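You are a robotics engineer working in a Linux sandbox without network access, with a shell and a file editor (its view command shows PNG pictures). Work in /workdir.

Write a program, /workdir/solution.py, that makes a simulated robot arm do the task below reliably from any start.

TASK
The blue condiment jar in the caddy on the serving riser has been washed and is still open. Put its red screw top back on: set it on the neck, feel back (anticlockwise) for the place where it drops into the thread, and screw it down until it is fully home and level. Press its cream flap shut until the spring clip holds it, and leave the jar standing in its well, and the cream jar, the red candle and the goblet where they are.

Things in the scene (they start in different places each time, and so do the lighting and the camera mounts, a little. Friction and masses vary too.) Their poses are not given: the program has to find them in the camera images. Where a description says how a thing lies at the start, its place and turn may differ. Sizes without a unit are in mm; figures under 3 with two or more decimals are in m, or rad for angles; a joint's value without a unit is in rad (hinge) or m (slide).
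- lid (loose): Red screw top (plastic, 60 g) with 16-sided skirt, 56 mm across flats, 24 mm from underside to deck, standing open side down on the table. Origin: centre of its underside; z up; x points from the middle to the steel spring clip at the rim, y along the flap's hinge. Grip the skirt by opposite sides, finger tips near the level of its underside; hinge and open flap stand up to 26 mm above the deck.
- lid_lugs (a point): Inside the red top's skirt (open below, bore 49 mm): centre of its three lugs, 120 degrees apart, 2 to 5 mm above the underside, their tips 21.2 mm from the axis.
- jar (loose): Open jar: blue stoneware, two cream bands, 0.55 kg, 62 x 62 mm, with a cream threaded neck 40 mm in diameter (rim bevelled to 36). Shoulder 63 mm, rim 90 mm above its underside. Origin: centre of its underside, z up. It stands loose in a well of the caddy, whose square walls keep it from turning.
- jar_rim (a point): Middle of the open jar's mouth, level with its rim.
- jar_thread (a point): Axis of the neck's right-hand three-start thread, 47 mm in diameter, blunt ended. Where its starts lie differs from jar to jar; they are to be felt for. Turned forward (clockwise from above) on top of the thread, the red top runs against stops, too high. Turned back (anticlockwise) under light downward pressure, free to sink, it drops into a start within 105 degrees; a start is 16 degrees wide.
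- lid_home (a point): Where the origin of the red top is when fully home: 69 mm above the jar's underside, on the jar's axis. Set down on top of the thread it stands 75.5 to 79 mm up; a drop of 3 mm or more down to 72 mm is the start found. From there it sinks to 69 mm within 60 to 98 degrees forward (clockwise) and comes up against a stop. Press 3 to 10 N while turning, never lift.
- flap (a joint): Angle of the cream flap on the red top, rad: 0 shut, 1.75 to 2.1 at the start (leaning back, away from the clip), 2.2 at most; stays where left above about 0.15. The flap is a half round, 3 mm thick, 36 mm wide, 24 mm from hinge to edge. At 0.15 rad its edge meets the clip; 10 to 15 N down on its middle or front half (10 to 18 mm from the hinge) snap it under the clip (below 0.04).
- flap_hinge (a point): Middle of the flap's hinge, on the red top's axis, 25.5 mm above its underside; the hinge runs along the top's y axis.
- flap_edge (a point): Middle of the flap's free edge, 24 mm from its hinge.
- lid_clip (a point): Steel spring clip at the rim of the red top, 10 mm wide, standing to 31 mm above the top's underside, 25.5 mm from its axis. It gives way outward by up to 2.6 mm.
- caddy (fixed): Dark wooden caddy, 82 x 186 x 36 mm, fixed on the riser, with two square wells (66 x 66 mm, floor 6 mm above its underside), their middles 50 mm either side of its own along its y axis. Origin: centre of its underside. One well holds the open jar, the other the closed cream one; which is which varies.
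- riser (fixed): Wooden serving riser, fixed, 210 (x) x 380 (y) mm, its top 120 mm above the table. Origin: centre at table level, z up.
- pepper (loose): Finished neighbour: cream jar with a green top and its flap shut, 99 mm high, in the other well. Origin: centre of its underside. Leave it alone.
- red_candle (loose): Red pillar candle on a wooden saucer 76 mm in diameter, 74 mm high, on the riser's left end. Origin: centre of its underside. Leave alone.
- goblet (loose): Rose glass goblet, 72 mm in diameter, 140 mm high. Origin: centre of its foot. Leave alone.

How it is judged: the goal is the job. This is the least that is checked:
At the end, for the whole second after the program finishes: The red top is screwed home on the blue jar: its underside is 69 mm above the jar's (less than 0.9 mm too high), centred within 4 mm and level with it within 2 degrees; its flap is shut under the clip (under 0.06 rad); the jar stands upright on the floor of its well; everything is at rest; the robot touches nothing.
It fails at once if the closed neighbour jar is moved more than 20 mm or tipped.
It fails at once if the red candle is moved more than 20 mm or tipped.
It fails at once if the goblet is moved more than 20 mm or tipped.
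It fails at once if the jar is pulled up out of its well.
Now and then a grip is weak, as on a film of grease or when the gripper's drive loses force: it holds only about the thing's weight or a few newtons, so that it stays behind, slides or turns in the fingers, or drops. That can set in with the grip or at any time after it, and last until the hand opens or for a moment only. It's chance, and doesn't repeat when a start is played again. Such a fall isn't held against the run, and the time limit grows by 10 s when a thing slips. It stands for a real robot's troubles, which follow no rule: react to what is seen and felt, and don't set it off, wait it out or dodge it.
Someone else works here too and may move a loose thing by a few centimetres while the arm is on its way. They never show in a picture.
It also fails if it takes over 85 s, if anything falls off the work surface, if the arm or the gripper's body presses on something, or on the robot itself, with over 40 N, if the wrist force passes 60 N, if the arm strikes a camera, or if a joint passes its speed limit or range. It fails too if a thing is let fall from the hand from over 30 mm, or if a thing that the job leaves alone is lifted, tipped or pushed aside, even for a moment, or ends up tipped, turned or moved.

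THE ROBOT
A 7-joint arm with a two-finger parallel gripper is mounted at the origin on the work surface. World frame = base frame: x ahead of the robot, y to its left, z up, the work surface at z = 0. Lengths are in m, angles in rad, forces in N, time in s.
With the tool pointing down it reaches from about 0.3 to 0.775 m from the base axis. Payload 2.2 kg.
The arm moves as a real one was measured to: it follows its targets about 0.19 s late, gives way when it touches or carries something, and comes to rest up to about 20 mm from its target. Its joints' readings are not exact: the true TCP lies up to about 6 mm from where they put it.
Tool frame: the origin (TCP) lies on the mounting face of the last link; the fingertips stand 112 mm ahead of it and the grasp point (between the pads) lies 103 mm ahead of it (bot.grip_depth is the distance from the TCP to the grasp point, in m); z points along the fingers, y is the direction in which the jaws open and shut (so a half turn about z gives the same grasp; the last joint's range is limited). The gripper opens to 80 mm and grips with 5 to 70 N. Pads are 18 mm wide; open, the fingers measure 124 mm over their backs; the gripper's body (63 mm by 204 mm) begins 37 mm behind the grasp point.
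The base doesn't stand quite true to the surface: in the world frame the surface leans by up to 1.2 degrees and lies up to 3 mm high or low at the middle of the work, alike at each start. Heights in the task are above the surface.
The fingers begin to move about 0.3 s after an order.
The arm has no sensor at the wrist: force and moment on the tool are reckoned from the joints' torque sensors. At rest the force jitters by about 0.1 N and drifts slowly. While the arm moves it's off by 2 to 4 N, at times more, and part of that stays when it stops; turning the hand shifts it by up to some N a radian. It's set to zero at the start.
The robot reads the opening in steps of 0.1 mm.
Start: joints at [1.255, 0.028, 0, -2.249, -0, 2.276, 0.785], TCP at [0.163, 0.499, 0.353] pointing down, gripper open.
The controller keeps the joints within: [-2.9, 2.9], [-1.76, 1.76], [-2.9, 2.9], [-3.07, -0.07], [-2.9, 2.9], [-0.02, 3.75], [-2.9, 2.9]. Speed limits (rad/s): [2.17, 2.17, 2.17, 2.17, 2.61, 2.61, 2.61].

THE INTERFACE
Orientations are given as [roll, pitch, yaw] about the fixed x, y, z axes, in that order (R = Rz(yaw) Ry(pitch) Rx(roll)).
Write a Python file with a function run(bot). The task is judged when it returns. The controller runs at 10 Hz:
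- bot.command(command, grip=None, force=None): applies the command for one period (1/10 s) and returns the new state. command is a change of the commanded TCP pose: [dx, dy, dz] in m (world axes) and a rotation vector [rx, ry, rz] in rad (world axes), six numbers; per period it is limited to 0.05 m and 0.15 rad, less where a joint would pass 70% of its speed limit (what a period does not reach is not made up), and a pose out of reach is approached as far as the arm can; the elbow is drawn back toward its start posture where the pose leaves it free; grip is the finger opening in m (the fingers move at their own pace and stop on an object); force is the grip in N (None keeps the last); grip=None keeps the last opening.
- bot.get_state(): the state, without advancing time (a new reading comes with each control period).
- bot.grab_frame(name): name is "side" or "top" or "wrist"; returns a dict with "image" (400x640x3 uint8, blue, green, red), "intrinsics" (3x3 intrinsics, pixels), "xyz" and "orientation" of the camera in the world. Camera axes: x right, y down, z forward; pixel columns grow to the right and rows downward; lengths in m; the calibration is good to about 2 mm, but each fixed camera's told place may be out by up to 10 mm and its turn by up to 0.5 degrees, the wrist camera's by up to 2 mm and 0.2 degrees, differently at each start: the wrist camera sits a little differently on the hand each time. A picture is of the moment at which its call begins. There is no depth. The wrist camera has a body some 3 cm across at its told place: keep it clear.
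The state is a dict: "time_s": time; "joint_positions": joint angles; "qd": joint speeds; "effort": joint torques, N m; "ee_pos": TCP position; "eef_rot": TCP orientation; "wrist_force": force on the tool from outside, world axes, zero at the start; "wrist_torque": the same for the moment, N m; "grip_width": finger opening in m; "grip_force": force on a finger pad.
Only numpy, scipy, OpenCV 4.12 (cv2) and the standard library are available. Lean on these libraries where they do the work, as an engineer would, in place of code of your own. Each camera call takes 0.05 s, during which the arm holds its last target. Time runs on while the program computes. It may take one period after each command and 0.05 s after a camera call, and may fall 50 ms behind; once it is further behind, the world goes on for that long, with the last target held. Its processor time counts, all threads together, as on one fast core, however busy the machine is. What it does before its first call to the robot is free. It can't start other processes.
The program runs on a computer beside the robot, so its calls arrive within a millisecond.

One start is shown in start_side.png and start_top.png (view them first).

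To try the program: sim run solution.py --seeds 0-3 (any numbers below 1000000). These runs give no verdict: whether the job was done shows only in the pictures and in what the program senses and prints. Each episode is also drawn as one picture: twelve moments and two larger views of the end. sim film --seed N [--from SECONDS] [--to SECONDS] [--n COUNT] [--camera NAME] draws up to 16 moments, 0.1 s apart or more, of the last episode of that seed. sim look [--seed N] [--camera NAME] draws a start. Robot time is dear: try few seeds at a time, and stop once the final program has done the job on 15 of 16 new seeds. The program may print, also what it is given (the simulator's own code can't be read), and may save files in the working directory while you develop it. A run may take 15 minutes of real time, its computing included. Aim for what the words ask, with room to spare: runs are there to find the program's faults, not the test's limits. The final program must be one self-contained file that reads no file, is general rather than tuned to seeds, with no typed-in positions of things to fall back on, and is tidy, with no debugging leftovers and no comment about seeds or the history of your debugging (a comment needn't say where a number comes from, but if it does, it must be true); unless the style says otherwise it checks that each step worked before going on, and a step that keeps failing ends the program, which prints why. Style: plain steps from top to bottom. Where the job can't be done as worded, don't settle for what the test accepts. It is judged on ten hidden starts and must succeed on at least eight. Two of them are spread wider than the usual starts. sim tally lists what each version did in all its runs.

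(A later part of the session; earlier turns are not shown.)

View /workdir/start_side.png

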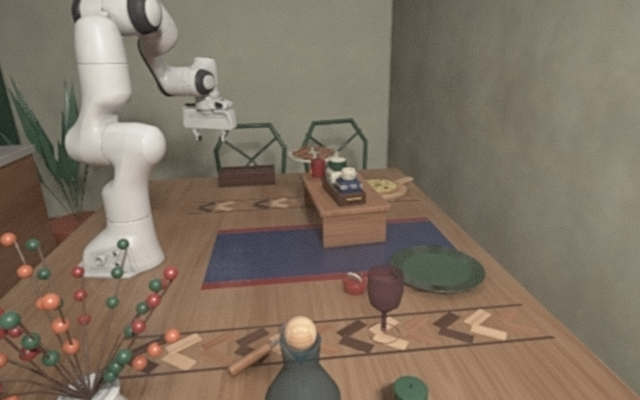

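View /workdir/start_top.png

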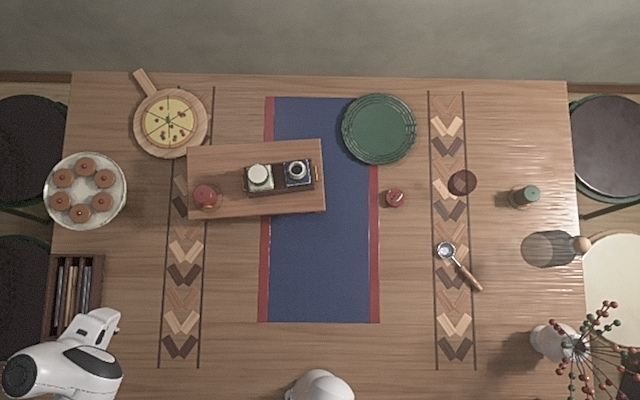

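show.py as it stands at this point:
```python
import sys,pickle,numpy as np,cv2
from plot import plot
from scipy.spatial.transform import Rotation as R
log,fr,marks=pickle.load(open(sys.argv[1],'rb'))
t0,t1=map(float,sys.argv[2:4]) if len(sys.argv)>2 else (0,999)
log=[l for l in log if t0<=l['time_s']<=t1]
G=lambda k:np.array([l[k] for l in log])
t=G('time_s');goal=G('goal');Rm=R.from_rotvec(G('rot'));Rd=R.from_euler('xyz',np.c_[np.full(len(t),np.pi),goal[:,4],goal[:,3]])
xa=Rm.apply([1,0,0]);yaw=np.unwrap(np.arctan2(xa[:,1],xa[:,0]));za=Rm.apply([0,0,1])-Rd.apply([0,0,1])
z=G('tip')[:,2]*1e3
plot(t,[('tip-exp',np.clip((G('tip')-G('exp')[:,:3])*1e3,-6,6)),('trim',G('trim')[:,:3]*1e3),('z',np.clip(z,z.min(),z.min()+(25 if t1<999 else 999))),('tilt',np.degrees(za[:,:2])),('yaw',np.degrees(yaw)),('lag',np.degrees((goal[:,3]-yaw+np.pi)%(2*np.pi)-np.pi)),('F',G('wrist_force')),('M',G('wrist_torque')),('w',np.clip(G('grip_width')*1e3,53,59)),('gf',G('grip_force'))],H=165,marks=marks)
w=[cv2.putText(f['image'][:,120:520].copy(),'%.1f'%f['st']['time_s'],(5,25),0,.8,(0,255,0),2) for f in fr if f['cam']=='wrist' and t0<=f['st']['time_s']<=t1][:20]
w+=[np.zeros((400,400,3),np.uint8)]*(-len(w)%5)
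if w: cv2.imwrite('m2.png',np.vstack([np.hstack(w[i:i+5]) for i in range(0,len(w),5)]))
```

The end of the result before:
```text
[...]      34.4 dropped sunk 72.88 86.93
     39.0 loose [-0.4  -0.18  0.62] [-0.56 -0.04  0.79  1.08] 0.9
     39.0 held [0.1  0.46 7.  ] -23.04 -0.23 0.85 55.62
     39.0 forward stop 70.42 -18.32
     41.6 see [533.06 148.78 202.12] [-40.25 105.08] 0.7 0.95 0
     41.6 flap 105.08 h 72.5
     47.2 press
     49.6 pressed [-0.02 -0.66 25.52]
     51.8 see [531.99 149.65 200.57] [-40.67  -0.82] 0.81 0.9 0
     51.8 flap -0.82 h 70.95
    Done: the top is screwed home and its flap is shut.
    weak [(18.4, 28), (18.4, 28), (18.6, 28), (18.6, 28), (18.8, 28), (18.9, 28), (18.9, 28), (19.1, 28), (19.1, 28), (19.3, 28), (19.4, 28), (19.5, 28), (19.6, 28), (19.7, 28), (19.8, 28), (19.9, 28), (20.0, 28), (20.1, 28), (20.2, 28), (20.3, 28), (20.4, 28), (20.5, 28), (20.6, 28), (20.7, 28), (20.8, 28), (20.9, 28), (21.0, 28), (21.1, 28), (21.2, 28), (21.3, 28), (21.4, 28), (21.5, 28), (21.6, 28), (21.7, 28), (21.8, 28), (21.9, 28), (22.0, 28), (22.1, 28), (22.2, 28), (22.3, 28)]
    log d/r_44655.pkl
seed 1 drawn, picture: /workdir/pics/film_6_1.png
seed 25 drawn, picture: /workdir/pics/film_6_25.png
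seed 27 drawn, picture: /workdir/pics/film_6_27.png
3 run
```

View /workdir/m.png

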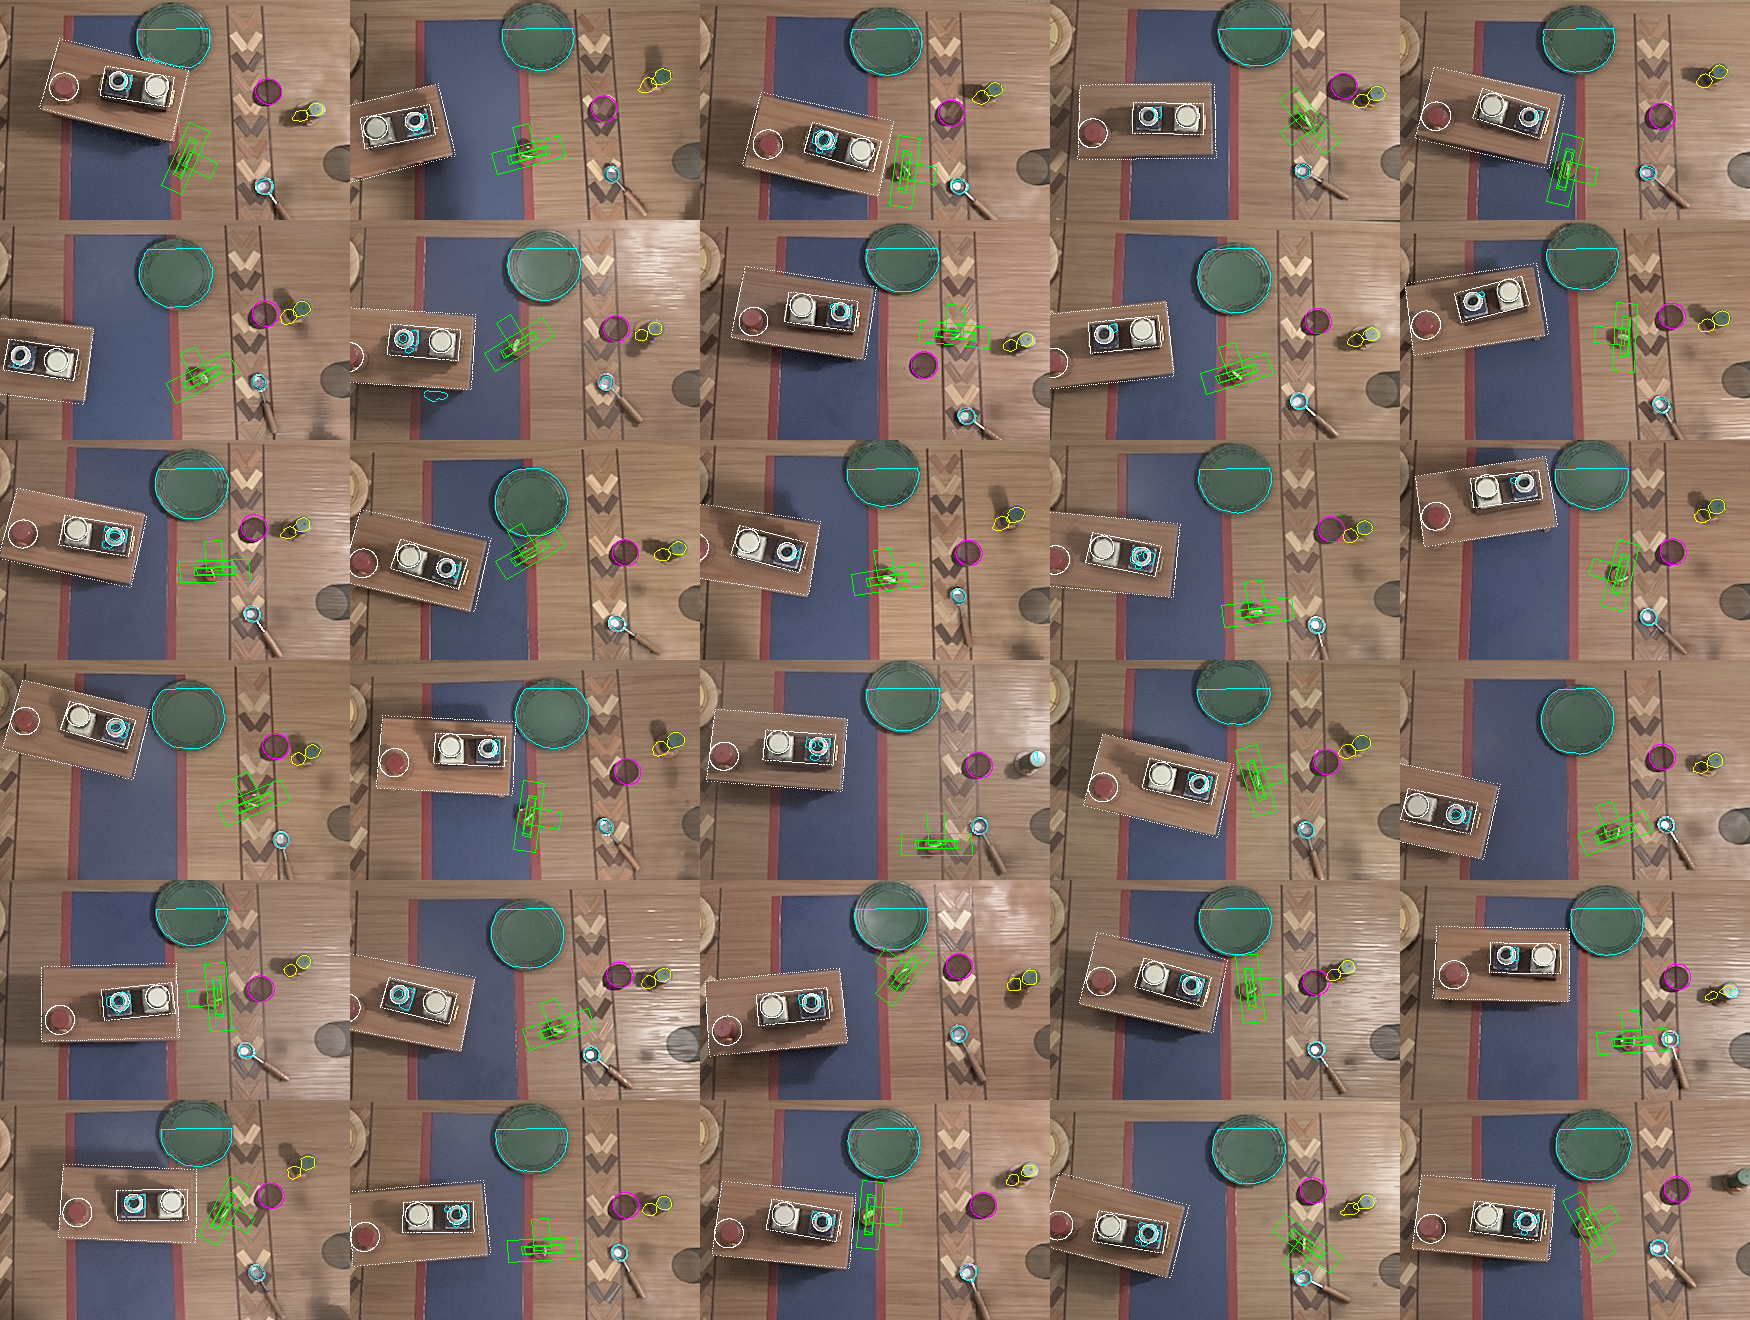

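```bash
cd /workdir; python3 show.py d/r_91843.pkl 9 24; cp m.png m3.png; cp m2.png m4.png; python3 show.py d/r_29778.pkl 27 62
```

View /workdir/m3.png

View /workdir/pics/film_6_27.png

View /workdir/m.png

View /workdir/m2.png

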